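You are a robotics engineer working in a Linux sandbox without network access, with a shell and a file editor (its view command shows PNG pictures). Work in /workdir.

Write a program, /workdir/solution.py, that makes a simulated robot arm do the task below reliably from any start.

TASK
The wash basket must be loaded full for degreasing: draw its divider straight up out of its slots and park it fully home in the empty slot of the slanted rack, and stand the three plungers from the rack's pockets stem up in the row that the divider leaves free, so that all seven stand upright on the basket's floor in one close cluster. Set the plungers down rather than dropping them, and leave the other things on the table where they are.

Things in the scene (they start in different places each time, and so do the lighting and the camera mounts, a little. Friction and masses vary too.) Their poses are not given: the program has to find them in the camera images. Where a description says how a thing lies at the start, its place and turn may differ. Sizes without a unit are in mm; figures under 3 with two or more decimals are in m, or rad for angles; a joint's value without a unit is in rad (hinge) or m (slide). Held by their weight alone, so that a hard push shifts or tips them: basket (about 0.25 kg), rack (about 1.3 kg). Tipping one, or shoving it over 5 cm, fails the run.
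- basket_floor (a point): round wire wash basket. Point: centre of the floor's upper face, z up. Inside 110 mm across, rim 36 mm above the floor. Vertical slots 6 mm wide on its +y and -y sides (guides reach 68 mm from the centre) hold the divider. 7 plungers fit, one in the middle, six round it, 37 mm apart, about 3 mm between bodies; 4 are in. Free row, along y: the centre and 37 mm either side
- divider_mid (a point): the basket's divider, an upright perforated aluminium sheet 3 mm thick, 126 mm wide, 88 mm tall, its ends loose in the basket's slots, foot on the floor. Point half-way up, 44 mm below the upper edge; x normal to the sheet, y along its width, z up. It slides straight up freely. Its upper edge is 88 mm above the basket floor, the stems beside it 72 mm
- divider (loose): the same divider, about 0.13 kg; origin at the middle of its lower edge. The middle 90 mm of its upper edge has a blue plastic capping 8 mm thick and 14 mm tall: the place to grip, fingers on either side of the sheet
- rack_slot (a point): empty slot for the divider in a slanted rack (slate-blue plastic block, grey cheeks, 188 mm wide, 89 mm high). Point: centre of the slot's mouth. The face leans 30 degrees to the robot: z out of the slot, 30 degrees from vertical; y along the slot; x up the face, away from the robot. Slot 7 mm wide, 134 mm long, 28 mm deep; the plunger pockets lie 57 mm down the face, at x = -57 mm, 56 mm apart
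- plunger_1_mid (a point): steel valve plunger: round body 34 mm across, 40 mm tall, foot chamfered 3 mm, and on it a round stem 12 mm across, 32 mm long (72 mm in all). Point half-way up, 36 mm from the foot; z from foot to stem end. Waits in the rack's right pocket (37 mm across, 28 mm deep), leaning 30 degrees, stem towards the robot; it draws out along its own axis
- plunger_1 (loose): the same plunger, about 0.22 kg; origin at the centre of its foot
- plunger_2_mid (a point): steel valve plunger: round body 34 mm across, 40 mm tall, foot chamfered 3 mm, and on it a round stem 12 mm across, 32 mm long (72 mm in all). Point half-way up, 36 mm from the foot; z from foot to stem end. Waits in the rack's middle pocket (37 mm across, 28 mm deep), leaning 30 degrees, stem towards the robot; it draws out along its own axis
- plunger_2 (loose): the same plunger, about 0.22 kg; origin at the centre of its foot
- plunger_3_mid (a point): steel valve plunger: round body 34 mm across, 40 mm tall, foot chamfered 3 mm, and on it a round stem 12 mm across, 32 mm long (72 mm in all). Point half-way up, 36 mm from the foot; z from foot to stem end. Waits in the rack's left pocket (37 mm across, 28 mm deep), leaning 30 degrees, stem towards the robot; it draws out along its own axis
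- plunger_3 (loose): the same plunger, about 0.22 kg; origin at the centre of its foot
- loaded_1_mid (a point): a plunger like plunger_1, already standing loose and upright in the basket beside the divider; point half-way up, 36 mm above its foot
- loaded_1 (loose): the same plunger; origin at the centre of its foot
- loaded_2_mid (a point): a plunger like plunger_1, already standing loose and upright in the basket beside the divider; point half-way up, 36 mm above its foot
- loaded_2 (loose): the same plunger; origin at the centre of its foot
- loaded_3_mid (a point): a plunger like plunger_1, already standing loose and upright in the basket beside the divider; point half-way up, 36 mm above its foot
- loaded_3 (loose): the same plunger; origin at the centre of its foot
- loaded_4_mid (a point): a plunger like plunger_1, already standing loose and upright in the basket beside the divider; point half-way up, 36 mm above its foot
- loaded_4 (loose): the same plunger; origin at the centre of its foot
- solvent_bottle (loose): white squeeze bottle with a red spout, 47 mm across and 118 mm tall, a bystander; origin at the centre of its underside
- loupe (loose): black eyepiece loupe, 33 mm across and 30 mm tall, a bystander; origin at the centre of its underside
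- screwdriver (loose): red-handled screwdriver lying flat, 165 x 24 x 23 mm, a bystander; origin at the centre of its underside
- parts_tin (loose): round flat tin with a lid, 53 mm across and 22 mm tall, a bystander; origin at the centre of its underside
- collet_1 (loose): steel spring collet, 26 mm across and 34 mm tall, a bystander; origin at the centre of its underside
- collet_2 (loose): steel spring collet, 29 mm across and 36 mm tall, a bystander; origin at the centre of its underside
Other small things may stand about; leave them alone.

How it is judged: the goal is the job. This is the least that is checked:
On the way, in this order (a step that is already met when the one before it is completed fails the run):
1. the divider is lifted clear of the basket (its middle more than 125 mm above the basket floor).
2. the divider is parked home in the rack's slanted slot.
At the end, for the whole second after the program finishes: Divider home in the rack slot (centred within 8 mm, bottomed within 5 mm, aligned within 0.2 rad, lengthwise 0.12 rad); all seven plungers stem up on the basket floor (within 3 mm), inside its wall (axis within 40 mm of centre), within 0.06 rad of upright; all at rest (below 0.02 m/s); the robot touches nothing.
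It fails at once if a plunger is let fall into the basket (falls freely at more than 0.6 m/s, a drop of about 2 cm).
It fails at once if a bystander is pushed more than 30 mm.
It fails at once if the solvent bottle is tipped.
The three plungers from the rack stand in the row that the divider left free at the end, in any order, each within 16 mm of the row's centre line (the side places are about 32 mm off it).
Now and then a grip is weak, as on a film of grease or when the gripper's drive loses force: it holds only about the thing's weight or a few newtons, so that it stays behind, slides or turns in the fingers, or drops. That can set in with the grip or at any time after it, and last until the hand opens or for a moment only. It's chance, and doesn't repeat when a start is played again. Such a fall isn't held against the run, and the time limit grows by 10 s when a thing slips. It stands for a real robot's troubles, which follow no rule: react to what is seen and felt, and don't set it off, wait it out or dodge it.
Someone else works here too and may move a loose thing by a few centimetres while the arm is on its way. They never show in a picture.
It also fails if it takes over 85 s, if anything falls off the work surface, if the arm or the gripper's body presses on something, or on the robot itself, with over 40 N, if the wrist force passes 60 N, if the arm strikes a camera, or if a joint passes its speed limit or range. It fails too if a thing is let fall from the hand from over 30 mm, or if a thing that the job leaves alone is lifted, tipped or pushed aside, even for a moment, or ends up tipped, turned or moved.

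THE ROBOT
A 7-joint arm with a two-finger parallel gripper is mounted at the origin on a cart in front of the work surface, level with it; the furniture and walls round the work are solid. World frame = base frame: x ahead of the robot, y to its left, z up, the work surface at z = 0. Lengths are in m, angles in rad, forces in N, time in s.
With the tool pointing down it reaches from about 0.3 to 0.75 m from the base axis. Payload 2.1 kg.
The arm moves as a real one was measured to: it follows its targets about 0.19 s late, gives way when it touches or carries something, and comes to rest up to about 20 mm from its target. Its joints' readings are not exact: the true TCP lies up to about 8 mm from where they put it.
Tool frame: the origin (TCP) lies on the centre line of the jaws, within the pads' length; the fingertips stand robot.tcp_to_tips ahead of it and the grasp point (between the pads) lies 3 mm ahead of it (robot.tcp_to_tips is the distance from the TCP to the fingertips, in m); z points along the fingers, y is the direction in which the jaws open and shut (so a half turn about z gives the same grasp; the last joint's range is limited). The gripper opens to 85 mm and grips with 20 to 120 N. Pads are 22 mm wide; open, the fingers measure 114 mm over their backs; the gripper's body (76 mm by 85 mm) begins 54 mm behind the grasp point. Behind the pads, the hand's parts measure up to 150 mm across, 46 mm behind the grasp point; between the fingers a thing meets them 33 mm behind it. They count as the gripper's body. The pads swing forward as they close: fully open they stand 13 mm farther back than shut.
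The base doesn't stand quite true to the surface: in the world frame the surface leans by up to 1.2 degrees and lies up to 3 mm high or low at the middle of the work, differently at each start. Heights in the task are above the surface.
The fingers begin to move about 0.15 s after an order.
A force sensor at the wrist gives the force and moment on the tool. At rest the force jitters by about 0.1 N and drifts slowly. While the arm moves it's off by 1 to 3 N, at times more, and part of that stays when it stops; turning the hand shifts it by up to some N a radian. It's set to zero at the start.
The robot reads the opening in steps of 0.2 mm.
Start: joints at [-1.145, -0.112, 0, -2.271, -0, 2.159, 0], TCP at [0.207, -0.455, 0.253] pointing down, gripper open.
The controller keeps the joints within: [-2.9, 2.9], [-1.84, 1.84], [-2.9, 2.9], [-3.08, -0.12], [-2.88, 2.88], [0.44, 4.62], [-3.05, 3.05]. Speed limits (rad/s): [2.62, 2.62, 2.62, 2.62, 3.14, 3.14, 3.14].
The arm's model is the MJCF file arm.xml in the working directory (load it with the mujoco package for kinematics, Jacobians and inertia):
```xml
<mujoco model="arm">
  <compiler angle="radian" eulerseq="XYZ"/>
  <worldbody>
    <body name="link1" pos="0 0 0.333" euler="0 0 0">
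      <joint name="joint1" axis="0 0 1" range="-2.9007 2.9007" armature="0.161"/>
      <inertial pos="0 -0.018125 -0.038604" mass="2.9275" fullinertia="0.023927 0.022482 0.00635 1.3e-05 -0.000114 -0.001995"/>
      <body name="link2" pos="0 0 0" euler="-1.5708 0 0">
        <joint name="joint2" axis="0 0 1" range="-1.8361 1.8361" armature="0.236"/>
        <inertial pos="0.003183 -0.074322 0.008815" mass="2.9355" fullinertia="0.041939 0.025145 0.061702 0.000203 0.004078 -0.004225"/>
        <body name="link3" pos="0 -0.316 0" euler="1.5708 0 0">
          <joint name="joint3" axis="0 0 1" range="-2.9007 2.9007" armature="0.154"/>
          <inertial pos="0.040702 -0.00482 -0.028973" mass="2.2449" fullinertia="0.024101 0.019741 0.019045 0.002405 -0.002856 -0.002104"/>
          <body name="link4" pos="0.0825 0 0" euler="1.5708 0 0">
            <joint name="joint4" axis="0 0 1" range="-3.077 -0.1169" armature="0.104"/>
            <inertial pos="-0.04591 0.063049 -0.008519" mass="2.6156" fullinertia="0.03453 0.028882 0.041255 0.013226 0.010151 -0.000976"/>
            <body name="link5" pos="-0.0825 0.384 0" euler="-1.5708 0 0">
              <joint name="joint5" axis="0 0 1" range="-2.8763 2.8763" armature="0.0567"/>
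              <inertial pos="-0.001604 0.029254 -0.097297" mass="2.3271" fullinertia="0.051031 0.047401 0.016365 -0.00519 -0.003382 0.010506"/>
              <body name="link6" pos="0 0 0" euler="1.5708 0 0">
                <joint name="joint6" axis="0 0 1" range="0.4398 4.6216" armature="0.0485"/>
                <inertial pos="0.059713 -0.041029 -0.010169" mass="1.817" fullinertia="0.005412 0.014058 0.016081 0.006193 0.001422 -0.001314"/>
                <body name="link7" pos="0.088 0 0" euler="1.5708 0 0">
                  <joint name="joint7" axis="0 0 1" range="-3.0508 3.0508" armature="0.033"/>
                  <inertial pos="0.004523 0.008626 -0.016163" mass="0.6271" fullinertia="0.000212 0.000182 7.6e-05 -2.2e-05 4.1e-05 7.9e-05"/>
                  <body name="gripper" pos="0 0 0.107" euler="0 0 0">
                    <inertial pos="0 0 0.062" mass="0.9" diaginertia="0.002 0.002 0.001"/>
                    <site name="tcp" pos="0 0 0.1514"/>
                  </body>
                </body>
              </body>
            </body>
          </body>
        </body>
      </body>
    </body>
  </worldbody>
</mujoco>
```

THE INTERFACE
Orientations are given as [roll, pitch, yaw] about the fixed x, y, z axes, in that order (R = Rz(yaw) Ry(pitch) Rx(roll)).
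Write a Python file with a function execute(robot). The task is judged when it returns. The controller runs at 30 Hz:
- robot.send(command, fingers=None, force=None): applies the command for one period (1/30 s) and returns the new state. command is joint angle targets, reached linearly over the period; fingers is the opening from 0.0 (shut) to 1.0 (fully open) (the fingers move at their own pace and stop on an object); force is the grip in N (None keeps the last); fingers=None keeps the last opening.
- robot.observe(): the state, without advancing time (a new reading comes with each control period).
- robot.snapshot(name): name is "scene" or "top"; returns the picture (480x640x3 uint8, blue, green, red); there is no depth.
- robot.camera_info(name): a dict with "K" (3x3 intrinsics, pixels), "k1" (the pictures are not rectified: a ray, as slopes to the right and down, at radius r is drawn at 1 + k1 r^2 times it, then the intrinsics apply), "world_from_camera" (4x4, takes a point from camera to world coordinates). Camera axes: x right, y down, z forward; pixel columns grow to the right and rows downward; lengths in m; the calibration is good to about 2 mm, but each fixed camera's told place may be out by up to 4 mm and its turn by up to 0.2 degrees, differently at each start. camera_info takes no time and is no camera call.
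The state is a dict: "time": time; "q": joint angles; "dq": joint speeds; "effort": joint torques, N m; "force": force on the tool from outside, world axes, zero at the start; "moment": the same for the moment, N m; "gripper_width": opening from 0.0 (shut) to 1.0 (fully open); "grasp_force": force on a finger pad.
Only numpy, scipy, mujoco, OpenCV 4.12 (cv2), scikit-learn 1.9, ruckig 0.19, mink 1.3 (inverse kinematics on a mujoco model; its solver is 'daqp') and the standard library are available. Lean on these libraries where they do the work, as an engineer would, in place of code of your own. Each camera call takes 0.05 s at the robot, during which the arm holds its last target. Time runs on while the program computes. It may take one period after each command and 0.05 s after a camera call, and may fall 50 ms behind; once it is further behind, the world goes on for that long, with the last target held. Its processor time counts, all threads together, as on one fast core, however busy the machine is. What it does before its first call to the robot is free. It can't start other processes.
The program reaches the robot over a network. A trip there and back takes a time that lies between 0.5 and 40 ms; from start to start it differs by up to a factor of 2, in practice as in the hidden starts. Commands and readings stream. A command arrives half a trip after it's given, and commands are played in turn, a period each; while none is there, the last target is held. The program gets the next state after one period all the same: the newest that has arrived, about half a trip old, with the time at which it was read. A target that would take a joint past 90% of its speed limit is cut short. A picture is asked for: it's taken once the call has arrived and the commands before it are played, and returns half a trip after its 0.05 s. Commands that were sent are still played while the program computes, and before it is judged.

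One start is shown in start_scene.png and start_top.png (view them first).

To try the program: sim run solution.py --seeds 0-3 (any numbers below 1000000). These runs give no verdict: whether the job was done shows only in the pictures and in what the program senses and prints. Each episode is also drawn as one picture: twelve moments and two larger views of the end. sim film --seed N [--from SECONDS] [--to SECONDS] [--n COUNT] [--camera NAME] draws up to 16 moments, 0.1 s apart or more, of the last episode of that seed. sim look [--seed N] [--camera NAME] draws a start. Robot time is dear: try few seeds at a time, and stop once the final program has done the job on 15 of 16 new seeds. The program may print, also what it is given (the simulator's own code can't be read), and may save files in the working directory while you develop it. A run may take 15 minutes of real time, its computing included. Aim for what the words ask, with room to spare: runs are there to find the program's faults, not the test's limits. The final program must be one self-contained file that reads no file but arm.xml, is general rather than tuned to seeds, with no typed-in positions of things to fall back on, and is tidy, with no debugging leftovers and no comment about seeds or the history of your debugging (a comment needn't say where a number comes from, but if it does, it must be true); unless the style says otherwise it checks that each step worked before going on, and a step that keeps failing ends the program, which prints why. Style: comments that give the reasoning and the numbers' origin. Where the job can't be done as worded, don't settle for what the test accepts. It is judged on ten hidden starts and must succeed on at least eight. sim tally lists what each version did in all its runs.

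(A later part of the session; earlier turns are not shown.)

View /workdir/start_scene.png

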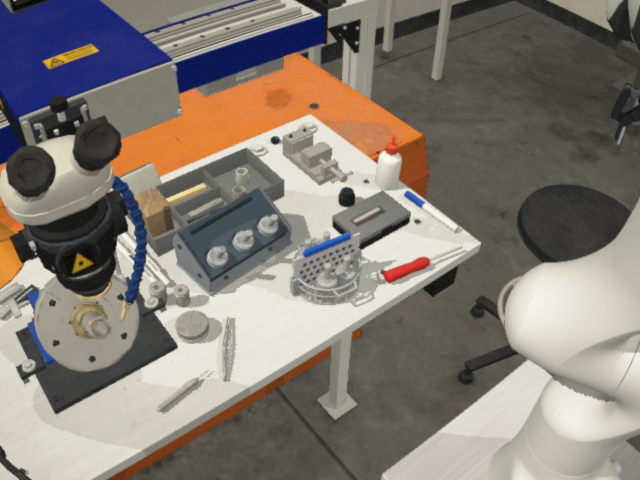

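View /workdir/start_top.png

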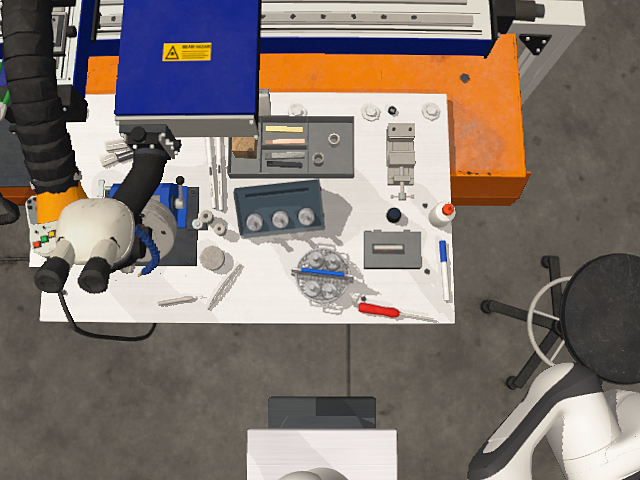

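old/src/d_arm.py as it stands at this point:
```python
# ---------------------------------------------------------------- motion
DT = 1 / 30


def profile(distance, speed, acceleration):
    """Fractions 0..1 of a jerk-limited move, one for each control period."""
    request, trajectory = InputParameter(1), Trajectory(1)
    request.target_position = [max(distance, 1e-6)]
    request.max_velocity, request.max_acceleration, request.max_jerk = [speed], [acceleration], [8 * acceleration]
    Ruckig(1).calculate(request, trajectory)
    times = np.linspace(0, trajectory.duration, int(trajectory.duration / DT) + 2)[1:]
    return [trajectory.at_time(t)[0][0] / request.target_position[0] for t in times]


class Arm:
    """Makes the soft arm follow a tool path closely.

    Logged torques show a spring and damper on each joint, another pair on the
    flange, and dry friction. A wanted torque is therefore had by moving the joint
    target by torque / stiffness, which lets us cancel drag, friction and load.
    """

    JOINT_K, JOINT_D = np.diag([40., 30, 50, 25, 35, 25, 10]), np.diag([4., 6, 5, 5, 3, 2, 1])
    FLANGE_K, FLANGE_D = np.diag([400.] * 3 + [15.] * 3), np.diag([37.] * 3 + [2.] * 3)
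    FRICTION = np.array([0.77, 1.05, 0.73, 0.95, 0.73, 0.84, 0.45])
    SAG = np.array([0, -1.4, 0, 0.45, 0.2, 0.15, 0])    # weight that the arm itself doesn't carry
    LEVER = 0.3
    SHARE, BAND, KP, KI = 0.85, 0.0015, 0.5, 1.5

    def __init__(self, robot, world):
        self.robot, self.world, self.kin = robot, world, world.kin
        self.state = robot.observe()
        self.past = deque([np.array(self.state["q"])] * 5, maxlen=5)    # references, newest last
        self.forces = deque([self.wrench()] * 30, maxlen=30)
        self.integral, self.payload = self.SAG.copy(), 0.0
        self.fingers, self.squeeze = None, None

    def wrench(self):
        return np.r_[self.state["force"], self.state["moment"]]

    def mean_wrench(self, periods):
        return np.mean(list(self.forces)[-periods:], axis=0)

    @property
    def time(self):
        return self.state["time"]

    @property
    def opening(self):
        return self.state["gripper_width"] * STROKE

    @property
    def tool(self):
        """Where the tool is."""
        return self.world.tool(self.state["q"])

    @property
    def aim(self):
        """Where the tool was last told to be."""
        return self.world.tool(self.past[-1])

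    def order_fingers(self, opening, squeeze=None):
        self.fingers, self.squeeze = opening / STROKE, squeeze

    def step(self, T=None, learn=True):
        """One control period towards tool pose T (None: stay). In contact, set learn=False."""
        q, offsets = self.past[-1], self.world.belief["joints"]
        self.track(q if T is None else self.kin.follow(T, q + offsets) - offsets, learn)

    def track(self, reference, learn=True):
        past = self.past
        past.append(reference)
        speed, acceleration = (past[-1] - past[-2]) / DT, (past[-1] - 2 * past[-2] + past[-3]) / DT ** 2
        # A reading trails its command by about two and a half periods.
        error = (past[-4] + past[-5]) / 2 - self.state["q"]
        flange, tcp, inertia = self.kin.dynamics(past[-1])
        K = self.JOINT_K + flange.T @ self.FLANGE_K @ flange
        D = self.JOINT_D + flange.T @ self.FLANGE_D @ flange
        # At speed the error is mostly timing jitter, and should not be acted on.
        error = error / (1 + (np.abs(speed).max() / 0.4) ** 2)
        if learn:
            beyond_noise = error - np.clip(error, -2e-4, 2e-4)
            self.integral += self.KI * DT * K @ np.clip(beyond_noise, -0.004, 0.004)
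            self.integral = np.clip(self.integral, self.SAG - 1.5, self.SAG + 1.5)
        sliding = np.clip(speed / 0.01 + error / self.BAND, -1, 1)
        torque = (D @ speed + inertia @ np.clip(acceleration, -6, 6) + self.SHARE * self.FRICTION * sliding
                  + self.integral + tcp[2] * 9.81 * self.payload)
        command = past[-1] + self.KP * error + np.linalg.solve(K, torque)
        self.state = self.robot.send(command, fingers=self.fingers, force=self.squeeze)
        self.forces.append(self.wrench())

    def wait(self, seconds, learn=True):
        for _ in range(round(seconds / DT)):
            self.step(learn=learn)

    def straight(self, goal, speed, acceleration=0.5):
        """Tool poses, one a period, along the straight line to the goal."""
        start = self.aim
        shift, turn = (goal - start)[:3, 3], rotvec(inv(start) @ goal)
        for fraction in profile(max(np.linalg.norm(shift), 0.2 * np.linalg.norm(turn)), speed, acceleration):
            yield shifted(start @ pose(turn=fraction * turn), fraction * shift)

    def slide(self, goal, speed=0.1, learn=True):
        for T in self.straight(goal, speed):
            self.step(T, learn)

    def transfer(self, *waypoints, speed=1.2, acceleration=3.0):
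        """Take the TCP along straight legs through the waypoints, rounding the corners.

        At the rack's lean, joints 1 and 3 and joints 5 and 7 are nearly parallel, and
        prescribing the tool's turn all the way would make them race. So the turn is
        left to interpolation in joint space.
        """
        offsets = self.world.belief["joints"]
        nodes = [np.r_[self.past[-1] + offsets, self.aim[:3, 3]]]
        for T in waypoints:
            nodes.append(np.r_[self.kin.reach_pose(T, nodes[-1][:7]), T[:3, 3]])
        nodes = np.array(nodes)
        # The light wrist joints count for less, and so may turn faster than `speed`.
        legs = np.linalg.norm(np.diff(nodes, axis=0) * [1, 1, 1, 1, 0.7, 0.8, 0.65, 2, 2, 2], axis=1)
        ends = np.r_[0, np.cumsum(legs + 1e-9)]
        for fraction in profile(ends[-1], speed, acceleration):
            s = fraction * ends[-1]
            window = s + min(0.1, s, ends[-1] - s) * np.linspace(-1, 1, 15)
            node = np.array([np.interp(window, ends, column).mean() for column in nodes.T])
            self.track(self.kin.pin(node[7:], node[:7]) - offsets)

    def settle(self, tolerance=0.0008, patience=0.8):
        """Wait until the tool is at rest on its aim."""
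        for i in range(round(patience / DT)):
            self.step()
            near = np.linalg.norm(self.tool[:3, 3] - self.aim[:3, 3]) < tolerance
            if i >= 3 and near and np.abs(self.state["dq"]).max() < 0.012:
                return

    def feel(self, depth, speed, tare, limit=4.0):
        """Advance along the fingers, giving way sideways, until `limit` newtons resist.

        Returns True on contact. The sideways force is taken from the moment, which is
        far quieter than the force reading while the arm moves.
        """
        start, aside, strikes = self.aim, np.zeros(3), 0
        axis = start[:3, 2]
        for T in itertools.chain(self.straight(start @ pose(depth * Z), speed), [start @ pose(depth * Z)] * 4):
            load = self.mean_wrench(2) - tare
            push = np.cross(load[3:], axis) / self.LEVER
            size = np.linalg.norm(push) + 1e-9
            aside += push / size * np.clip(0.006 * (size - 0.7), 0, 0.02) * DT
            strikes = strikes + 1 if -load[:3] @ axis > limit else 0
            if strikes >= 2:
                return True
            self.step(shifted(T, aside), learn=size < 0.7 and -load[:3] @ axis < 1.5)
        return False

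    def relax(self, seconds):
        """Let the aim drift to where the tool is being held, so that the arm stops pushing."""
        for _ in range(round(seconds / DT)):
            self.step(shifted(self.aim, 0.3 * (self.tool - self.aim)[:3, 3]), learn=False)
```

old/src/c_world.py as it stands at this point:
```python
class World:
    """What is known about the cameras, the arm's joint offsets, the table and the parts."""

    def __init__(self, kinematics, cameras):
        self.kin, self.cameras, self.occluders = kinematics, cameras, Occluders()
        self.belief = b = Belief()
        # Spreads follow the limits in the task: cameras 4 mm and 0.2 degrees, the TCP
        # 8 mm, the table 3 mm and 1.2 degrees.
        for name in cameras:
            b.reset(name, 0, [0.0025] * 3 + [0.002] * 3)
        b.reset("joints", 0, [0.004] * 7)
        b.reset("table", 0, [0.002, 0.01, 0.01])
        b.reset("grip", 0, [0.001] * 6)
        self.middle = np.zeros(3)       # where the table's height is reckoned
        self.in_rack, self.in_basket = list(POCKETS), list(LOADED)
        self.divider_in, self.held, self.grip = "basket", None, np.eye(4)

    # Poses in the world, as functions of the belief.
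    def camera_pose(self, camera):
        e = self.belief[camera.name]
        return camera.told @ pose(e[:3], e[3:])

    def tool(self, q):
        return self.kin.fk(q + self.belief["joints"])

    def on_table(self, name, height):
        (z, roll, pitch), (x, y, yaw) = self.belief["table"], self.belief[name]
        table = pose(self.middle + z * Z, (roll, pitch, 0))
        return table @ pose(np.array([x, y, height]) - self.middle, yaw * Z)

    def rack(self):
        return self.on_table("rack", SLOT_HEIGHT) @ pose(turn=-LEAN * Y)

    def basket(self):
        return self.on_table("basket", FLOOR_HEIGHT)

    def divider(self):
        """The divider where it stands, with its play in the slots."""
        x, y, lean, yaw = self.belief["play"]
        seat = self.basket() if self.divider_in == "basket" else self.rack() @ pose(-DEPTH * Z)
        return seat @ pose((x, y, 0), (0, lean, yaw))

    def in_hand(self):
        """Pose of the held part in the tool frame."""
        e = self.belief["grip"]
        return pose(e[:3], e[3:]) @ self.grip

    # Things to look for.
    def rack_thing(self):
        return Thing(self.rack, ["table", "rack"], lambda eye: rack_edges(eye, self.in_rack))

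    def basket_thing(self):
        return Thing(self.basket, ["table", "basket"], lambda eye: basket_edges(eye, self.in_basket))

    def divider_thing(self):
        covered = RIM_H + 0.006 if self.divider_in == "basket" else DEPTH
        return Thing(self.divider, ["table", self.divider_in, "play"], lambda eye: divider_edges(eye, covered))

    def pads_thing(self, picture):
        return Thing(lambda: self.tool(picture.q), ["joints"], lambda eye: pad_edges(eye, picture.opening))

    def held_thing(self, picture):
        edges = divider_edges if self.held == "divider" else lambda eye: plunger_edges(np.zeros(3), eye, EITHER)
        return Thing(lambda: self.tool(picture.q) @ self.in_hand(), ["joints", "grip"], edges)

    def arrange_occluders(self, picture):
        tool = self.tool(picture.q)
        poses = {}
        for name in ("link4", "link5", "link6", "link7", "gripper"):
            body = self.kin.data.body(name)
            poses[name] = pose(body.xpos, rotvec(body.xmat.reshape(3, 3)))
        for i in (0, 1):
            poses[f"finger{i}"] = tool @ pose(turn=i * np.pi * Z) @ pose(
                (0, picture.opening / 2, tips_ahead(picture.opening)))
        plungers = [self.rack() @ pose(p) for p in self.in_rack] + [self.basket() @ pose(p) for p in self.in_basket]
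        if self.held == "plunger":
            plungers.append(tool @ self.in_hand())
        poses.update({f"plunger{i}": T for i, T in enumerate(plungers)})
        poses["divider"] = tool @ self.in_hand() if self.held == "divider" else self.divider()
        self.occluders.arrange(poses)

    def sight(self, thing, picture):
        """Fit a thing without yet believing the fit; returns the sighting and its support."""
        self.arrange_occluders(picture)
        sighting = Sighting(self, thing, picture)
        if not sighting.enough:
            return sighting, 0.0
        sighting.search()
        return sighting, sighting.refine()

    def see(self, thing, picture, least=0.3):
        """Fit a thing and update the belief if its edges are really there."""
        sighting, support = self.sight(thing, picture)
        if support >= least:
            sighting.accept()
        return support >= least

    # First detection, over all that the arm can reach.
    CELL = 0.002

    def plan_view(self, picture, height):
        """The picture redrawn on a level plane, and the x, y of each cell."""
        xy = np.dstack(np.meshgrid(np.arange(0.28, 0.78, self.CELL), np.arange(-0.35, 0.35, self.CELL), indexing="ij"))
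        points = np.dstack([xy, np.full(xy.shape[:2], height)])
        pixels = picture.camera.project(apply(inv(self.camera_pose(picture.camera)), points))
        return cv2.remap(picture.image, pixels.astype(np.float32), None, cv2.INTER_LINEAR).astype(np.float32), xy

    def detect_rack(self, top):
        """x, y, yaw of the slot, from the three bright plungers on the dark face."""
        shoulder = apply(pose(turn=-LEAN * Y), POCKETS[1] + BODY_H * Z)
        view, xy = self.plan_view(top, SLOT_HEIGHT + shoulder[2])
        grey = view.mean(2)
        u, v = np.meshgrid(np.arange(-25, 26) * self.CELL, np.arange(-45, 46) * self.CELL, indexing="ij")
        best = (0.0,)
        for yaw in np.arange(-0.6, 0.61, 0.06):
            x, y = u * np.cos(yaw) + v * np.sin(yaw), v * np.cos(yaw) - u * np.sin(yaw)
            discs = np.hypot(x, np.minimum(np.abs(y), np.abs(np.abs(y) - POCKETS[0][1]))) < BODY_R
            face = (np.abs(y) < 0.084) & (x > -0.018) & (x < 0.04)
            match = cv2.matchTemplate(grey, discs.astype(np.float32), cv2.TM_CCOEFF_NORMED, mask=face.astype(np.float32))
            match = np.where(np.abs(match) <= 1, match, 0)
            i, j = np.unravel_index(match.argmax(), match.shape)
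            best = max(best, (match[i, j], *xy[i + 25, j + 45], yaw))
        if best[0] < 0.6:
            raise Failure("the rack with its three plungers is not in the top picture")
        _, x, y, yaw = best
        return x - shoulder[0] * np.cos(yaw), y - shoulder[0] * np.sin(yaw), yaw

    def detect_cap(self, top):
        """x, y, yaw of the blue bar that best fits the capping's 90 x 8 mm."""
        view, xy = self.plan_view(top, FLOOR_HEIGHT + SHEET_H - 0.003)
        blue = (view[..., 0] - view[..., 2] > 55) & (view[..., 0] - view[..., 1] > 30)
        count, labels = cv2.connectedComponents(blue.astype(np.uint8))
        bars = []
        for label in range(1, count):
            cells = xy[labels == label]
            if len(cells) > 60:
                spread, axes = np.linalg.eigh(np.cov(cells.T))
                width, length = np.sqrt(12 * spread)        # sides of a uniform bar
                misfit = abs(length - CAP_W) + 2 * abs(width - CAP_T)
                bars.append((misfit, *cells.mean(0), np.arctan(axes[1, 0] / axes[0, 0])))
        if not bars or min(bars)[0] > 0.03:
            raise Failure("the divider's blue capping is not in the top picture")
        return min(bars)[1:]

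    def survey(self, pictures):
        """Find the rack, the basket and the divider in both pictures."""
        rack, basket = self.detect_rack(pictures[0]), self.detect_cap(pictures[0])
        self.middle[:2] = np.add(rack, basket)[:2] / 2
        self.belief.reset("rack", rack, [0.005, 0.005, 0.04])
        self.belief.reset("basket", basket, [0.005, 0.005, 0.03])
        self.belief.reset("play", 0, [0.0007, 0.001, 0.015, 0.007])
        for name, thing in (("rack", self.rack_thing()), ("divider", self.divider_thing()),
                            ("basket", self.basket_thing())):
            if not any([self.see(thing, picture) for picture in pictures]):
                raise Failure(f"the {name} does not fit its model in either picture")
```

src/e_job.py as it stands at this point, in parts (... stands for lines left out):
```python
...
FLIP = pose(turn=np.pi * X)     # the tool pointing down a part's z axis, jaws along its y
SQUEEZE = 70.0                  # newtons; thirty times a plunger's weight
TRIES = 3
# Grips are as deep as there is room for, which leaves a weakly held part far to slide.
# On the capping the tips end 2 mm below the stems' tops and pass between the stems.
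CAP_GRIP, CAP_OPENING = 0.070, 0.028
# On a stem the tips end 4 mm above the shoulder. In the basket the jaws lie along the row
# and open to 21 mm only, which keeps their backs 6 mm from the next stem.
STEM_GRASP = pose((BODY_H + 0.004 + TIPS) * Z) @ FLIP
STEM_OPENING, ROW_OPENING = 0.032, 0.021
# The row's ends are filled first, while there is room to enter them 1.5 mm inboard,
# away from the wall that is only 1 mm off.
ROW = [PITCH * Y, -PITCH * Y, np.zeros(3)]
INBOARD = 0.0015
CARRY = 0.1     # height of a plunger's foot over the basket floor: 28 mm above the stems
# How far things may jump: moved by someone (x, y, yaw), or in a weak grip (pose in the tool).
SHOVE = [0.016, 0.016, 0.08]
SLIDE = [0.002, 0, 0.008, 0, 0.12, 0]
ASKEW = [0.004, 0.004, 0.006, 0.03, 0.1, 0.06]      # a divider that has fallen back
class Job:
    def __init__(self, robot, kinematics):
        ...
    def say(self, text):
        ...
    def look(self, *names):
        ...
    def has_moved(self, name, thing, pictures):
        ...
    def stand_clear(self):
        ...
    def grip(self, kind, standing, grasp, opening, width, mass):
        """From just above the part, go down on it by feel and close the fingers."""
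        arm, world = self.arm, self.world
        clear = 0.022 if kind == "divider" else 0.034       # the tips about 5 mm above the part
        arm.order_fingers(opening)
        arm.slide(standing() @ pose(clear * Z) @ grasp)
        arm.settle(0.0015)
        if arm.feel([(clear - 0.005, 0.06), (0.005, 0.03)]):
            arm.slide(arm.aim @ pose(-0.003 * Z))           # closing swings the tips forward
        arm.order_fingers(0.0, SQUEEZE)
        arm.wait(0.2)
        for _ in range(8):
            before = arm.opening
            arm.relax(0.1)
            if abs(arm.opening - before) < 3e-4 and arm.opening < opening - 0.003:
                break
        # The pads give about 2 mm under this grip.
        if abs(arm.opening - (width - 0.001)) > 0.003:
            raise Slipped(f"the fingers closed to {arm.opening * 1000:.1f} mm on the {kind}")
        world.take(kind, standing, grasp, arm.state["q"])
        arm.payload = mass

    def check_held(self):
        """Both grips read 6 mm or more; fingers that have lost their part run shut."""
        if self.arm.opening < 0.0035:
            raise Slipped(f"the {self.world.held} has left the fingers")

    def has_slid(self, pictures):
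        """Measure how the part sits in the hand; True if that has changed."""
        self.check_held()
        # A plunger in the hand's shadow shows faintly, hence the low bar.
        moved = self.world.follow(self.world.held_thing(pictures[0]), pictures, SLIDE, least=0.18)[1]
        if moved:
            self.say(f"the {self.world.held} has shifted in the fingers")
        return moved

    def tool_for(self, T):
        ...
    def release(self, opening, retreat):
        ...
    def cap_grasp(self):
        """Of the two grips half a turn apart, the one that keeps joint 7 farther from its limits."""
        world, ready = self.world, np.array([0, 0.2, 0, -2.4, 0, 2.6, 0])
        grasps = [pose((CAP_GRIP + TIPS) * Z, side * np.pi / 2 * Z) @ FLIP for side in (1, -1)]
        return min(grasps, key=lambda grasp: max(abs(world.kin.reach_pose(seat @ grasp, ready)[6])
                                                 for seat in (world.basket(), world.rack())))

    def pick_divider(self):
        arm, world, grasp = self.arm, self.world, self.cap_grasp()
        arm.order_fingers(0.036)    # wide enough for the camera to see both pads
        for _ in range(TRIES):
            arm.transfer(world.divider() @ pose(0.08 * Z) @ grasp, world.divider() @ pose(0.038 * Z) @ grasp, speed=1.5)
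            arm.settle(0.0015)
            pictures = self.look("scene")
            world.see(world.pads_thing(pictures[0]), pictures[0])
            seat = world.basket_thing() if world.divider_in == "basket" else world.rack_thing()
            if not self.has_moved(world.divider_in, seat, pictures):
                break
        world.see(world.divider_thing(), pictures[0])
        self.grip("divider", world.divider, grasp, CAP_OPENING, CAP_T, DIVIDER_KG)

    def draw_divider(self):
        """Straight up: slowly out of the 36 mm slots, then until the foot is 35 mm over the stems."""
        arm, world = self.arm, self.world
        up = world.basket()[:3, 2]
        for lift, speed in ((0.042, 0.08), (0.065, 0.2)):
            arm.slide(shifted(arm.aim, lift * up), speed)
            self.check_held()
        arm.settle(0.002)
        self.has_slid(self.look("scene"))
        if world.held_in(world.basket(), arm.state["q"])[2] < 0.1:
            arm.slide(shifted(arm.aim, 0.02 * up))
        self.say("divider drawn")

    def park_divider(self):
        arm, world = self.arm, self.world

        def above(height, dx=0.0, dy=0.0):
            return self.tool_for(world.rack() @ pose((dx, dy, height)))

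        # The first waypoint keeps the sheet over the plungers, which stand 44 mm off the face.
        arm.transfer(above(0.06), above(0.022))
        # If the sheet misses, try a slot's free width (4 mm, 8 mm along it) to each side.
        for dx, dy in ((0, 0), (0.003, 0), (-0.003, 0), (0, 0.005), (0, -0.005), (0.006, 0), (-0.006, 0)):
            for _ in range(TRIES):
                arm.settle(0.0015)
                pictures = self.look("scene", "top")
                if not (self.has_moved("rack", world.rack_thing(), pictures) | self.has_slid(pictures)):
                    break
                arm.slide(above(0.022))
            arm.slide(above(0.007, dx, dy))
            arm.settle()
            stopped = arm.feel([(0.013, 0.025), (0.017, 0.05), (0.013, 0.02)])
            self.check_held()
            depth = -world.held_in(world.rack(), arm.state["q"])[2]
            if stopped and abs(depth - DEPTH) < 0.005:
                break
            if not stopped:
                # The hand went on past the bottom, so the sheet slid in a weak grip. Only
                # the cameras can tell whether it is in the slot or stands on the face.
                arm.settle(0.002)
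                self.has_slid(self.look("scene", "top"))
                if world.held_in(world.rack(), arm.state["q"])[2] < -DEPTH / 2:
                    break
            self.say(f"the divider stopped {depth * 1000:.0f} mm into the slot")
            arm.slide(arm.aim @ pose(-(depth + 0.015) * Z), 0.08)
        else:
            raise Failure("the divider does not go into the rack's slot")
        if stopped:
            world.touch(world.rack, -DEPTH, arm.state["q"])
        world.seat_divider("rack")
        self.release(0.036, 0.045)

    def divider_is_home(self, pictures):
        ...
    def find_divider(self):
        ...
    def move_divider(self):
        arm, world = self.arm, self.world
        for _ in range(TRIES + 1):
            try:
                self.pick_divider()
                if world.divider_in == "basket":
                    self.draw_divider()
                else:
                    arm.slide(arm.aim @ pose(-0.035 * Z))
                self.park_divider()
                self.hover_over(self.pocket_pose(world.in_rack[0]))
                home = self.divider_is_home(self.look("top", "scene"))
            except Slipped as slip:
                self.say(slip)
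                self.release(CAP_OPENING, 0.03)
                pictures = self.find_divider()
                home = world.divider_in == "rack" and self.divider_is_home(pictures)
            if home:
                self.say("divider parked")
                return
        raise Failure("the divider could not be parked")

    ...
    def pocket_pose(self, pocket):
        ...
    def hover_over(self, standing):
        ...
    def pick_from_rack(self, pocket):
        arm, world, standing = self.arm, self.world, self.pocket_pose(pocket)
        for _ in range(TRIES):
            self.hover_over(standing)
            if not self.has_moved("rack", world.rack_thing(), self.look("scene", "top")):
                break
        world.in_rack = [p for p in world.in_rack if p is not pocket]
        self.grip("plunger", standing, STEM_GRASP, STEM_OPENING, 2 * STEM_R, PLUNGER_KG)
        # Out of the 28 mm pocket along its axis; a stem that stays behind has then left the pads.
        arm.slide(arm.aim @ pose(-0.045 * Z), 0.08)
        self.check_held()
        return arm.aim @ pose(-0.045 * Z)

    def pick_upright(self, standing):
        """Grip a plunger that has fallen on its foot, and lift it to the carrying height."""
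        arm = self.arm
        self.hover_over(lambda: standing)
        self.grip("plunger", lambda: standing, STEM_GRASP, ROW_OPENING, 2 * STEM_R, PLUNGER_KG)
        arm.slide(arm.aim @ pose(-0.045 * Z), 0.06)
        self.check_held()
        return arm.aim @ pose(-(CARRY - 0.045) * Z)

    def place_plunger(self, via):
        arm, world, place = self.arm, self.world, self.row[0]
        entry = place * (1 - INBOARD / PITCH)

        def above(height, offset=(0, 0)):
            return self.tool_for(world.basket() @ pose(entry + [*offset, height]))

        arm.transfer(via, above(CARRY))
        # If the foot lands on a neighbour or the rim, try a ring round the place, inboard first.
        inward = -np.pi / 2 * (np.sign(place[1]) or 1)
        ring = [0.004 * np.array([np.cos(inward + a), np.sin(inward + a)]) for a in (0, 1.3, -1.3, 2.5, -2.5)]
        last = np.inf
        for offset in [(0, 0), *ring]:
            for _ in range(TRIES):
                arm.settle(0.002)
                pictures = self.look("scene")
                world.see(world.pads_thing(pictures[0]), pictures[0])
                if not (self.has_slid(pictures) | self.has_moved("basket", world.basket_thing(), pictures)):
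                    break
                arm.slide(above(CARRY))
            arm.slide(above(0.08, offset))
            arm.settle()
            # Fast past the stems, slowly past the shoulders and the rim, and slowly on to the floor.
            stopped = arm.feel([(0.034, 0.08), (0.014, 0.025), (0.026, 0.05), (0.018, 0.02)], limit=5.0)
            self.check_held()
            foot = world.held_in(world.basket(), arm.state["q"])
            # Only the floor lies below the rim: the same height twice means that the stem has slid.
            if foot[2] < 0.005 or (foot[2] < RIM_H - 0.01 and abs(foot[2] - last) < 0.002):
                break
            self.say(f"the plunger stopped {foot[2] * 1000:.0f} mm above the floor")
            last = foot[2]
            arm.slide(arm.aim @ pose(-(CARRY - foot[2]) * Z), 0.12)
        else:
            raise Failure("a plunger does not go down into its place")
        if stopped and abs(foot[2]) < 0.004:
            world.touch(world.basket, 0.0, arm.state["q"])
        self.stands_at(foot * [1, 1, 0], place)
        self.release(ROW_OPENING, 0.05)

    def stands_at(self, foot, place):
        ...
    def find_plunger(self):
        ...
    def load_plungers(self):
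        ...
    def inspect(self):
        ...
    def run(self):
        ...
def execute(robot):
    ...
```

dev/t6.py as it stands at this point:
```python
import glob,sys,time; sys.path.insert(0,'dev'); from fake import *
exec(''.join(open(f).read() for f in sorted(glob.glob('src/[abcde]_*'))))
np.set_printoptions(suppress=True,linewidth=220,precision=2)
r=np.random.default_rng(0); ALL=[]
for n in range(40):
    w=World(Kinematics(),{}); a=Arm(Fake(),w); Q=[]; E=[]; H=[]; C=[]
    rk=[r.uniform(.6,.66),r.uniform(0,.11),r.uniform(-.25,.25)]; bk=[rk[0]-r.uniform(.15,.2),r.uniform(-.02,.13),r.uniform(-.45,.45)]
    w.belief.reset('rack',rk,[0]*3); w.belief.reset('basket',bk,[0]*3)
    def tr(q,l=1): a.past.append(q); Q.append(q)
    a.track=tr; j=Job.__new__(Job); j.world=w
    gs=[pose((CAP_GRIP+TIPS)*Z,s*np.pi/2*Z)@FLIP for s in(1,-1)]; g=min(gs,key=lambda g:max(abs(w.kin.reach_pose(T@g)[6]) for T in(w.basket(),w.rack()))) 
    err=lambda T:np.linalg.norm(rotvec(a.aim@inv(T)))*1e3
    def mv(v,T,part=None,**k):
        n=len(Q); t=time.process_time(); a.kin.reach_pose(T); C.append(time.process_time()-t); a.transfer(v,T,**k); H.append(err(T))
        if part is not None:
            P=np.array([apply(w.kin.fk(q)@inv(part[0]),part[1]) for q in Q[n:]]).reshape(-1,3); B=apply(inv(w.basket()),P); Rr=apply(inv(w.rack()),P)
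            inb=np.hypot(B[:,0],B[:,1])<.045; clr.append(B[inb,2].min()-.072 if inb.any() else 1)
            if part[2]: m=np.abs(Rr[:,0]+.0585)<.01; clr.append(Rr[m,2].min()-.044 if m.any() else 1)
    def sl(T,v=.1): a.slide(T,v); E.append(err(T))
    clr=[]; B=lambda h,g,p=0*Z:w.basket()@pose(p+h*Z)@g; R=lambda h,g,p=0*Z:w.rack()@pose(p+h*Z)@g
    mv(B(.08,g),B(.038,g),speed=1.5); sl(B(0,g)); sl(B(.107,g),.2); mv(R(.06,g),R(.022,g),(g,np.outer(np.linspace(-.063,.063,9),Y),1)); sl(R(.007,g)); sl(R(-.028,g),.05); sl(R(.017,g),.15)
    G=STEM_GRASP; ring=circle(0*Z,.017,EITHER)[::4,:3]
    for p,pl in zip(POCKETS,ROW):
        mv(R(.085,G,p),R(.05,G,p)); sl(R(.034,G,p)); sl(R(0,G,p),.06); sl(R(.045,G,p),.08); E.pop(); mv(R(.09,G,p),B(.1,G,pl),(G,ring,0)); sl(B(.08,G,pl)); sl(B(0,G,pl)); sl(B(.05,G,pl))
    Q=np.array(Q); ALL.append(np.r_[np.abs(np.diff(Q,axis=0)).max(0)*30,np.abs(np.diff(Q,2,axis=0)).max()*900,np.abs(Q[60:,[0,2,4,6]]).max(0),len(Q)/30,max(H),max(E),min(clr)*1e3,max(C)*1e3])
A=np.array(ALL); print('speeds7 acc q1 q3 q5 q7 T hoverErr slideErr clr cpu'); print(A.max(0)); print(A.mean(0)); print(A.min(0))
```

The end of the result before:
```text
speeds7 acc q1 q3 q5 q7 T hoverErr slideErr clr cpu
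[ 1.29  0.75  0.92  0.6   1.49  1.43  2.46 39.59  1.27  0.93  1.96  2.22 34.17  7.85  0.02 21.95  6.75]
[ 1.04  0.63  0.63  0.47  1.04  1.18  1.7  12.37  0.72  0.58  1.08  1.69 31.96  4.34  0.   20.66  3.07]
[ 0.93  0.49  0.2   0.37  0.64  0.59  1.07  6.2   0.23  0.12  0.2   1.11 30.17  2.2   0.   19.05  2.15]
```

```bash
cd /workdir; python -c "
import pickle,glob,numpy as np
for f in glob.glob('data/r*.pkl')+glob.glob('old/r*.pkl'):
    L=pickle.load(open(f,'rb')); o=[];p=0
    for s in L['s']:
        if abs(s['grasp_force']-p)>6: p=s['grasp_force']; o.append('%.2f:%.0f/%.1f'%(s['time'],p,s['gripper_width']*85))
    print(f,*o)
"
```

```text
data/r80045.pkl 4.53:7/8.6 4.56:69/6.4 11.88:46/7.0 11.91:0/11.2 17.22:68/9.8 24.88:46/10.4 24.91:0/14.4 29.90:68/9.8 37.10:45/10.4 37.13:0/14.4 42.23:68/9.8 50.05:46/10.4 50.08:0/14.4
data/r08469.pkl 4.58:72/5.8 11.81:0/9.4 17.70:70/9.6 25.00:0/13.2 30.30:70/9.6 37.89:0/13.2 46.42:68/9.6 56.52:0/13.0
data/r44997.pkl 4.72:71/6.2 7.39:34/7.2 7.46:27/7.4 12.34:71/6.6 12.41:0/10.2 17.88:71/9.8 24.94:0/13.4 30.72:71/9.8 38.53:0/13.4 43.65:70/9.8 51.48:0/13.4
data/r09463.pkl 4.48:72/6.2 11.43:50/6.8 11.47:0/11.0 17.92:68/9.8 26.14:46/10.4 26.18:0/14.4 30.80:68/9.8 37.30:45/10.4 37.33:0/14.6 43.06:68/9.8 50.59:45/10.4 50.62:0/14.6
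old/r63422.pkl 4.96:70/6.0 11.53:0/9.6 16.46:24/11.0 16.49:68/9.8 23.32:0/13.2 28.36:23/11.0 28.39:68/9.8 34.62:0/13.4 39.66:24/11.0 39.69:68/9.8 46.66:0/13.4
old/r29112.pkl 5.15:7/7.8 5.18:69/6.2 11.99:0/9.8 17.23:24/11.0 17.26:68/9.8 22.46:40/10.6 22.49:34/10.8 24.06:26/11.0 24.32:0/14.6 29.56:25/11.0 29.59:68/9.8 36.66:0/13.4 41.79:25/11.0 41.83:68/9.8 48.93:0/13.4
old/r17257.pkl 5.12:42/7.0 5.16:70/6.2 12.32:48/6.8 12.35:0/11.0 17.77:59/10.2 17.81:68/9.8 24.00:45/10.4 24.03:0/14.6 29.59:60/10.2 29.62:68/9.8 36.36:45/10.4 36.39:0/14.6 41.22:60/10.2 41.25:68/10.0 47.58:44/10.4 47.61:0/14.6
old/r65579.pkl 5.15:37/6.8 5.18:70/6.0 11.97:52/6.6 12.00:1/10.6 16.93:58/10.2 16.96:68/9.8 23.09:45/10.4 23.12:0/14.6 28.24:57/10.2 28.27:68/9.8 35.21:45/10.4 35.24:0/14.6 40.23:58/10.2 40.27:68/9.8 46.67:45/10.4 46.70:0/14.6
old/r80302.pkl 5.21:70/6.4 11.91:0/9.8 16.80:10/25.8 16.83:0/20.8 16.90:25/11.0 16.93:68/9.8 23.03:0/13.4 27.93:12/25.8 27.96:0/20.8 28.02:25/11.0 28.06:68/9.8 35.12:0/13.4 39.95:13/25.8 39.98:0/20.8 40.05:25/11.0 40.08:68/9.8 47.02:0/13.4
old/r34860.pkl 5.18:44/7.0 5.22:69/6.2 12.81:48/6.8 12.84:0/11.0 18.40:58/10.2 18.43:68/9.8 24.80:45/10.4 24.83:0/14.6 29.99:60/10.2 30.02:68/9.8 36.28:45/10.4 36.32:0/14.6 40.67:60/10.2 40.71:68/10.0 40.91:36/10.6 40.94:14/11.4 41.11:68/9.8 46.51:46/10.4 46.54:0/14.4
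old/r99655.pkl 5.22:71/6.2 11.68:0/9.8 17.62:24/11.0 17.65:68/9.8 25.85:0/13.4 32.92:24/11.0 32.95:68/9.8 39.35:0/13.4 43.98:24/11.0 44.02:68/9.8 50.05:0/13.4
```

```bash
cd /workdir; python - <<'E'
s=open('src/d_arm.py').read()
a=s.index("    def feel")
s=s[:a]+'''    def feel(self, axis, legs, limit=4.0):
        """From rest, advance along `axis` until `limit` newtons resist; True if they did.

        legs is a list of (distance, speed). The tool gives way sideways, so that chamfers
        can guide it. That force is taken from the moment, which is far quieter than the
        force reading while the arm moves.
        """
        tare, strikes = self.mean_wrench(4), 0
        for distance, speed in legs:
            aside = np.zeros(3)
            for T in self.straight(shifted(self.aim, distance * axis), speed):
                load = self.mean_wrench(2) - tare
                resistance, push = -load[:3] @ axis, np.cross(load[3:], axis) / self.LEVER
                size = np.linalg.norm(push) + 1e-9
                # Beyond 0.7 N of noise, yield 6 mm/s for each newton.
                aside += push / size * np.clip(0.006 * (size - 0.7), 0, 0.02) * DT
                strikes = strikes + 1 if resistance > limit else 0
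                if strikes >= 2:
                    self.relax(0.2, axis)
                    return True
                self.step(shifted(T, aside), learn=size < 0.7 and resistance < 1.5)
        return False

    def relax(self, seconds, axis):
        """Let the aim drift along `axis` to where the tool is held, so that the arm stops pushing."""
        for _ in range(round(seconds / DT)):
            self.step(shifted(self.aim, 0.3 * axis * (axis @ (self.tool - self.aim)[:3, 3])), learn=False)


'''
s=s.replace('''    def slide(self, goal, speed=0.1, learn=True):
        for T in self.straight(goal, speed):
            self.step(T, learn)
''','''    def slide(self, goal, speed=0.1):
        for T in self.straight(goal, speed):
            self.step(T)
''')
s=s.replace("self.forces = deque([self.wrench()] * 30, maxlen=30)","self.forces = deque([self.wrench()] * 4, maxlen=4)")
open('src/d_arm.py','w').write(s)

s=open('src/c_world.py').read()
s=s.replace('''    def held_thing(self, picture):
        edges = divider_edges if self.held == "divider" else lambda eye: plunger_edges(np.zeros(3), eye, EITHER)
        return''','''    def held_thing(self, picture, sunk=-1.0):
        """The part in the hand; a divider's lowest `sunk` metres may be inside the slot."""
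        def edges(eye):
            return divider_edges(eye, sunk) if self.held == "divider" else plunger_edges(np.zeros(3), eye, EITHER)

        return''')
open('src/c_world.py','w').write(s)

s=open('src/e_job.py').read()
a=s.index("    def grip("); b=s.index("    def check_held")
s=s[:a]+'''    def grip(self, kind, standing, grasp, opening):
        """From above the part, go down on it by feel, grip it and draw it 45 mm along its axis.

        That frees it from a pocket (28 mm) or the basket's slots (36 mm), and a part that
        stays behind has by then left the pads.
        """
        arm, axis = self.arm, standing()[:3, 2]
        clear, width, mass = PARTS[kind]
        arm.order_fingers(opening)
        arm.slide(standing() @ pose(clear * Z) @ grasp)
        arm.settle(0.0015)
        if arm.feel(-axis, [(clear - 0.005, 0.06), (0.005, 0.03)]):
            arm.slide(shifted(arm.aim, 0.003 * axis))       # closing swings the tips forward
        for _ in range(TRIES):
            self.close_fingers(opening)
            # The pads give about 2 mm under a full grip.
            if abs(arm.opening - (width - 0.001)) > 0.003:
                raise Slipped(f"the fingers closed to {arm.opening * 1000:.1f} mm on the {kind}")
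            self.world.take(kind, standing, grasp, arm.state["q"])
            arm.payload = mass
            if self.draw(axis, 0.045):
                return
            self.say(f"the grip on the {kind} is weak; gripping again")
            arm.order_fingers(opening)
            arm.payload = 0.0
            arm.wait(0.5, learn=False)
        raise Slipped(f"the grip on the {kind} stays weak")

    def close_fingers(self, opening):
        """Close until the fingers stop, letting the part centre the hand."""
        arm = self.arm
        arm.order_fingers(0.0, SQUEEZE)
        arm.wait(0.2)
        for _ in range(8):
            before = arm.opening
            arm.relax(0.1, arm.aim[:3, 1])
            if abs(arm.opening - before) < 3e-4 and arm.opening < opening - 0.003:
                return

    def draw(self, axis, distance):
        """Lift the part. If the pad force sags within the first 12 mm, put it back and return False."""
        arm, start = self.arm, self.arm.aim
        for T in arm.straight(shifted(start, distance * axis), 0.08):
            if arm.state["grasp_force"] < 0.7 * SQUEEZE and (T - start)[:3, 3] @ axis < 0.012:
                arm.slide(start, 0.03)
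                return False
            arm.step(T)
        self.check_held()
        return True

'''+s[b:]
s=s.replace('''# The row's ends''','''# For each kind of part: height over the grip at which the tips are 5 mm clear, width, mass.
PARTS = {"divider": (0.023, CAP_T, DIVIDER_KG), "plunger": (0.033, 2 * STEM_R, PLUNGER_KG)}
# The row's ends''')
s=s.replace("CAP_OPENING, CAP_T, DIVIDER_KG)","CAP_OPENING)").replace("_OPENING, 2 * STEM_R, PLUNGER_KG)","_OPENING)")
s=s.replace("def has_slid(self, pictures):","def has_slid(self, pictures, sunk=-1.0):").replace("held_thing(pictures[0])","held_thing(pictures[0], sunk)")
s=s.replace('''                self.has_slid(self.look("scene", "top"))
                if world''','''                self.has_slid(self.look("scene", "top"), sunk=DEPTH)
                if world''')
s=s.replace('''        world, ready = self.world, np.array([0, 0.2, 0, -2.4, 0, 2.6, 0])''','''        world = self.world''').replace("seat @ grasp, ready)","seat @ grasp)")
a=s.index("    def draw_divider"); b=s.index("    def park_divider")
s=s[:a]+'''    def raise_divider(self):
        """On straight up, until its foot is 35 mm over the stems and its middle 150 mm over the floor."""
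        arm, world = self.arm, self.world
        for _ in range(TRIES):
            rise = PLUNGER_H + 0.035 - world.held_in(world.basket(), arm.state["q"])[2]
            if rise < 0.008:
                break
            arm.slide(shifted(arm.aim, rise * world.basket()[:3, 2]), 0.2)
            arm.settle(0.002)
            self.has_slid(self.look("scene"))
        self.say("divider drawn")

'''+s[b:]
s=s.replace('''                    self.draw_divider()
                else:
                    arm.slide(arm.aim @ pose(-0.035 * Z))
''','''                    self.raise_divider()
''').replace('''        arm, world = self.arm, self.world
        for _ in range(TRIES + 1):''','''        world = self.world
        for _ in range(TRIES + 1):''')
s=s.replace("arm.feel([(0.013, 0.025)","arm.feel(-world.rack()[:3, 2], [(0.013, 0.025)")
s=s.replace("arm.feel([(0.034, 0.08), (0.014, 0.025), (0.026, 0.05), (0.018, 0.02)], limit=5.0)","arm.feel(-up, [(0.034, 0.08), (0.014, 0.025), (0.026, 0.05), (0.018, 0.02)], limit=5.0)")
s=s.replace("        entry = place * (1 - INBOARD / PITCH)\n","        entry, up = place * (1 - INBOARD / PITCH), world.basket()[:3, 2]\n")
s=s.replace("arm.slide(arm.aim @ pose(-(CARRY - foot[2]) * Z), 0.12)","arm.slide(shifted(arm.aim, (CARRY - foot[2]) * up), 0.12)")
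s=s.replace('''        # Out of the 28 mm pocket along its axis; a stem that stays behind has then left the pads.
        arm.slide(arm.aim @ pose(-0.045 * Z), 0.08)
        self.check_held()
''','').replace('''        arm.slide(arm.aim @ pose(-0.045 * Z), 0.06)
        self.check_held()
''','')
open('src/e_job.py','w').write(s)
E
cat > dev/t7.py <<'E'
import sys,glob,pickle,time; sys.path.insert(0,'dev')
from multiprocessing import Pool
exec(''.join(open(f).read() for f in sorted(glob.glob('src/[abcde]_*'))))
np.set_printoptions(suppress=True,linewidth=220,precision=2)
def load(L,n):
    s=L['sight'][n]; cams={k:Camera(k,L['info'][k]) for k in L['info']}; w=World(Kinematics(),cams)
    w.belief.blocks=s['blocks']; w.belief.restore((s['x'],s['P']))
    for k,v in s['w'].items(): setattr(w,k,v)
    ps={}
    for o in L['sight'][n:]:
        if o['t']==s['t'] and o['cam'] not in ps: ps[o['cam']]=Picture(cams[o['cam']],o['image'],o['q'],o['opening'])
    return w,list(ps.values()),s['t']
def one(f):
    L=pickle.load(open(f,'rb')); r=np.random.default_rng(1); out=[f]
    for b,n,v,_ in L['follow']:
        if b=='play': continue
        res=[]
        for k in range(4):
            w,ps,t=load(L,n); x0=w.belief[b].copy(); t0=time.process_time()
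            if b=='grip':
                T0=w.in_hand(); c=np.array([0,0,.008]); w.grip=pose(c-r.uniform(0,.018 if w.held=='plunger' else .012)*Z*(k!=1),r.uniform(-.25,.25)*Y*(k!=0)*(1 if w.held=='plunger' else .4))@pose(-c)@w.grip
                m=w.follow(w.held_thing(ps[0]),ps,SLIDE,.18)[1]; e=(w.in_hand()-T0)[:3,3]; res.append('%d %4.1f/%4.1f/%3.0f'%(m,abs(e[0])*1e3,abs(e[2])*1e3,np.linalg.norm(rotvec(w.in_hand()@inv(T0)))*1e3))
            else:
                a=r.uniform(0,6.3); d=[.008,.02,.03,.04][k]; w.belief[b][:]+=[d*np.cos(a),d*np.sin(a),r.uniform(-.15,.15)]
                m=w.follow(w.rack_thing() if b=='rack' else w.basket_thing(),ps,SHOVE)[1]; e=w.belief[b]-x0; res.append('%d %4.1f/%3.0f'%(m,np.hypot(*e[:2])*1e3,abs(e[2])*1e3))
        out.append('%5.1f %-7s'%(t,b)+' | '.join(res)+'  cpu %.2f'%(time.process_time()-t0))
    # occupied against empty
    w,ps,t=load(L,[n for b,n,v,_ in L['follow'] if b=='basket'][-1]); w.in_rack=[]
    out.append('empty pockets %s'%np.array([w.pocket_support(p,ps) for p in POCKETS]))
    w.in_basket=w.in_basket[:4]; out.append('row %s'%np.array([w.fit_upright(w.basket(),y*Y,ps)[0] for y in np.linspace(-PITCH,PITCH,7)]))
    w,_,t=load(L,6); _,ps,_=load(L,0); w.in_rack=[]; out.append('full pockets %s'%np.array([w.pocket_support(p,ps) for p in POCKETS]))
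    return '\n'.join(out)
if __name__=='__main__':
  with Pool(4) as P: print('\n'.join(P.map(one,sorted(glob.glob('data/r*.pkl'))[:4])))
E
OMP_NUM_THREADS=1 python dev/t7.py
```

```text
data/r08469.pkl
  2.6 basket 1  0.3/  7 | 1  0.2/ 15 | 1  0.5/  7 | 1  0.5/  7  cpu 0.11
  6.7 grip   0  0.1/ 1.6/  5 | 0  0.4/ 1.3/  1 | 0  2.3/ 0.1/ 41 | 0  0.1/ 0.7/  8  cpu 0.05
  8.2 rack   1  0.6/  4 | 1  0.5/  3 | 1  0.4/  3 | 1  0.8/  3  cpu 0.13
  8.2 grip   0  0.2/10.8/  5 | 0  4.1/ 1.0/ 46 | 0  7.6/ 1.9/ 90 | 0  6.6/ 5.4/ 75  cpu 0.03
 15.3 rack   1  0.7/  1 | 1  0.7/  2 | 1  0.7/  2 | 1  0.6/  1  cpu 0.11
 20.7 grip   1  3.0/ 5.7/ 25 | 1  3.6/ 6.4/ 23 | 1  2.8/ 5.2/ 28 | 1  3.3/ 5.8/ 28  cpu 0.02
 20.7 basket 1  0.5/  6 | 1  0.5/  6 | 1  0.5/  6 | 1  0.5/  5  cpu 0.08
 28.0 rack   1  1.1/  2 | 1  3.9/ 64 | 1  0.9/  0 | 1  1.0/  1  cpu 0.09
 33.6 grip   1  2.3/ 3.6/ 17 | 0  2.2/ 0.8/ 62 | 1  2.8/ 3.8/ 21 | 0  1.3/ 1.4/  5  cpu 0.01
 33.6 basket 1  0.4/  0 | 1  0.3/  1 | 1  0.3/  1 | 1  0.3/  1  cpu 0.09
 43.5 rack   1  0.6/  1 | 1  0.6/  1 | 1  0.6/  1 | 1  0.6/  1  cpu 0.08
 52.0 grip   1  0.5/ 8.6/  8 | 1  0.2/ 9.5/  3 | 0  6.2/14.3/240 | 1  0.4/ 8.9/  5  cpu 0.02
 52.0 basket 1  0.3/  7 | 1  0.3/  7 | 1  0.3/  8 | 1  0.3/  7  cpu 0.10
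 59.4 rack   1  4.1/  3 | 0 20.0/ 91 | 1  4.0/  3 | 0 40.0/128  cpu 0.09
 59.4 basket 1  0.4/  2 | 1  0.4/  2 | 1  0.4/  2 | 1  0.4/  2  cpu 0.14
empty pockets [0.15 0.07 0.07]
row [0.52 0.52 0.21 0.55 0.53 0.55 0.56]
full pockets [0.75 0.74 0.73]
data/r09463.pkl
  2.5 basket 1  0.8/ 11 | 1  3.2/119 | 1  1.0/  8 | 1  0.9/ 13  cpu 0.14
  6.5 grip   0  0.4/ 2.9/ 17 | 0  0.3/ 0.6/  3 | 0  2.4/ 1.1/ 42 | 0  0.7/ 1.9/ 19  cpu 0.04
  8.0 rack   1  0.2/  3 | 1  0.3/  3 | 1  0.1/  2 | 1  0.3/  2  cpu 0.12
  8.0 grip   1  1.5/ 0.1/ 13 | 0  3.9/ 0.3/ 43 | 0  7.9/ 2.7/ 91 | 0  6.2/ 6.3/ 72  cpu 0.04
 15.6 rack   1  0.6/  0 | 1  0.6/  0 | 1  0.6/  0 | 1  0.6/  0  cpu 0.11
 21.4 grip   1  4.3/ 5.6/  3 | 1  4.7/ 6.0/  3 | 1  4.1/ 5.1/  9 | 1  4.5/ 5.7/  6  cpu 0.03
 21.4 basket 1  0.4/  3 | 1  0.4/  3 | 1  0.4/  4 | 1  0.2/  3  cpu 0.12
 28.6 rack   1  0.4/  2 | 1  0.6/ 16 | 1  0.8/ 21 | 1  0.3/  5  cpu 0.12
 33.3 grip   1  3.3/ 3.2/ 28 | 0  3.7/ 1.0/ 63 | 1  3.8/ 3.4/ 32 | 0  0.9/ 1.0/  8  cpu 0.02
 33.3 basket 0  8.0/ 23 | 0 20.0/143 | 0 30.0/126 | 0 40.0/116  cpu 0.11
 40.8 rack   1  0.3/  9 | 1  0.5/  6 | 1  0.3/  7 | 1  0.5/  6  cpu 0.12
 46.6 grip   1  1.9/ 2.1/ 13 | 1  2.2/ 2.5/  7 | 1  1.4/ 1.5/  3 | 0  2.0/ 4.3/ 41  cpu 0.02
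 46.6 basket 1  1.1/ 15 | 1  1.2/ 14 | 1  1.1/ 14 | 1  1.2/ 15  cpu 0.12
 53.4 rack   1  0.7/  2 | 1  0.7/  2 | 1  0.7/  2 | 1  0.6/  2  cpu 0.12
 53.4 basket 1  0.5/  2 | 1  0.5/  2 | 1  0.5/  2 | 1  0.5/  2  cpu 0.18
empty pockets [0.12 0.11 0.12]
row [0.59 0.59 0.25 0.61 0.61 0.6  0.59]
full pockets [0.7  0.7  0.71]
data/r44997.pkl
  2.8 basket 1  0.6/  0 | 1  0.6/  1 | 1  0.8/  0 | 1  0.8/  0  cpu 0.12
  6.8 grip   0  0.6/ 4.0/  1 | 0  1.9/ 2.0/ 13 | 0  3.6/ 3.2/ 39 | 0  0.6/ 3.1/  1  cpu 0.03
  8.4 rack   1  0.3/  5 | 1  0.3/  5 | 1  0.4/  4 | 1  0.4/  4  cpu 0.13
  8.4 grip   1  0.7/ 1.5/ 20 | 0  3.5/ 0.3/ 44 | 0  7.9/ 2.9/ 94 | 0  6.0/ 6.2/ 74  cpu 0.03
 12.1 grip   0  0.1/ 7.3/  2 | 0  6.9/ 0.0/ 82 | 0  0.2/ 0.1/  3 | 0  7.5/ 5.5/ 89  cpu 0.03
 15.5 rack   1  0.5/  2 | 1  0.5/  3 | 1  0.5/  3 | 1  0.6/  3  cpu 0.11
 20.8 grip   0  0.0/ 1.0/  3 | 1  0.7/ 0.8/  7 | 1  0.7/ 0.7/ 10 | 1  0.5/ 1.0/  7  cpu 0.02
 20.8 basket 1  0.2/  2 | 1  0.2/  1 | 1  0.2/  3 | 1  0.2/  1  cpu 0.08
 28.5 rack   1  0.9/  9 | 1  1.0/  5 | 1  1.0/  5 | 1  0.8/ 15  cpu 0.10
 34.3 grip   1  0.7/ 0.4/  7 | 1  0.6/ 0.3/ 12 | 1  0.8/ 0.3/ 15 | 1  0.8/ 0.3/ 14  cpu 0.02
 34.3 basket 1  0.2/  4 | 1  0.2/  4 | 1  0.2/  4 | 1  0.2/  4  cpu 0.10
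 41.4 rack   1  0.4/ 11 | 1  0.5/  2 | 1  0.3/ 24 | 1  0.2/ 20  cpu 0.08
 46.5 grip   0  0.2/ 0.7/  3 | 0  4.8/ 0.5/109 | 1  1.3/ 1.2/ 21 | 1  1.3/ 1.1/ 23  cpu 0.02
 46.5 basket 1  0.3/  4 | 1  0.3/  4 | 1  0.3/  4 | 1  0.2/  4  cpu 0.09
 54.2 rack   1  0.3/  2 | 1  0.3/  2 | 1  0.3/  2 | 1  0.3/  2  cpu 0.10
 54.2 basket 1  0.1/  3 | 1  0.1/  3 | 1  0.1/  3 | 1  0.1/  3  cpu 0.13
empty pockets [0.05 0.05 0.05]
row [0.62 0.62 0.65 0.67 0.67 0.69 0.68]
full pockets [0.73 0.7  0.72]
data/r80045.pkl
  2.6 basket 1  1.2/  1 | 1  1.3/  4 | 1  1.4/  2 | 1  1.3/  3  cpu 0.07
  6.6 grip   1  0.3/ 2.5/  1 | 0  0.1/ 1.3/  2 | 1  0.3/ 2.3/  1 | 0  1.0/ 0.6/  8  cpu 0.05
  8.2 rack   1  0.2/  2 | 1  0.2/  2 | 1  0.3/  2 | 1  0.4/  2  cpu 0.13
  8.2 grip   1  9.3/ 4.6/ 87 | 0  3.6/ 4.7/ 40 | 0  8.1/ 7.0/ 95 | 0  5.7/10.9/ 68  cpu 0.03
 14.9 rack   1  0.9/  5 | 1  1.0/  6 | 1  0.8/  4 | 1  1.0/  6  cpu 0.14
 20.1 grip   1  2.1/ 4.9/ 11 | 1  2.6/ 5.8/  5 | 1  2.0/ 4.7/ 12 | 1  2.3/ 5.0/ 12  cpu 0.02
 20.1 basket 1  1.5/  4 | 1  1.5/  3 | 1  1.5/  3 | 1  1.5/  3  cpu 0.11
 27.7 rack   1  0.9/  5 | 1  0.8/  5 | 1  0.9/  5 | 1  0.9/  5  cpu 0.11
 32.8 grip   1  1.6/ 3.1/  7 | 0  2.5/ 1.0/ 60 | 1  1.7/ 3.0/  7 | 0  1.0/ 1.3/ 10  cpu 0.02
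 32.8 basket 1  1.4/  0 | 1  1.3/  0 | 1  1.3/  1 | 1  1.4/  1  cpu 0.11
 40.0 rack   1  0.6/  1 | 1  0.6/  1 | 1  0.6/  1 | 1  0.6/  0  cpu 0.09
 45.3 grip   1  1.2/ 4.6/  6 | 1  1.3/ 4.8/ 11 | 1  1.0/ 4.3/ 11 | 1  1.2/ 4.6/  6  cpu 0.02
 45.3 basket 1  1.3/  2 | 1  1.3/  3 | 1  1.3/  2 | 1  1.3/  1  cpu 0.12
 52.9 rack   1  0.3/  3 | 0 20.0/ 91 | 1  0.2/  3 | 1  0.2/  4  cpu 0.11
 52.9 basket 1  0.7/  3 | 1  0.7/  3 | 1  0.7/  3 | 1  0.7/  3  cpu 0.17
empty pockets [0.13 0.14 0.15]
row [0.63 0.62 0.17 0.66 0.66 0.67 0.67]
full pockets [0.77 0.77 0.77]
```

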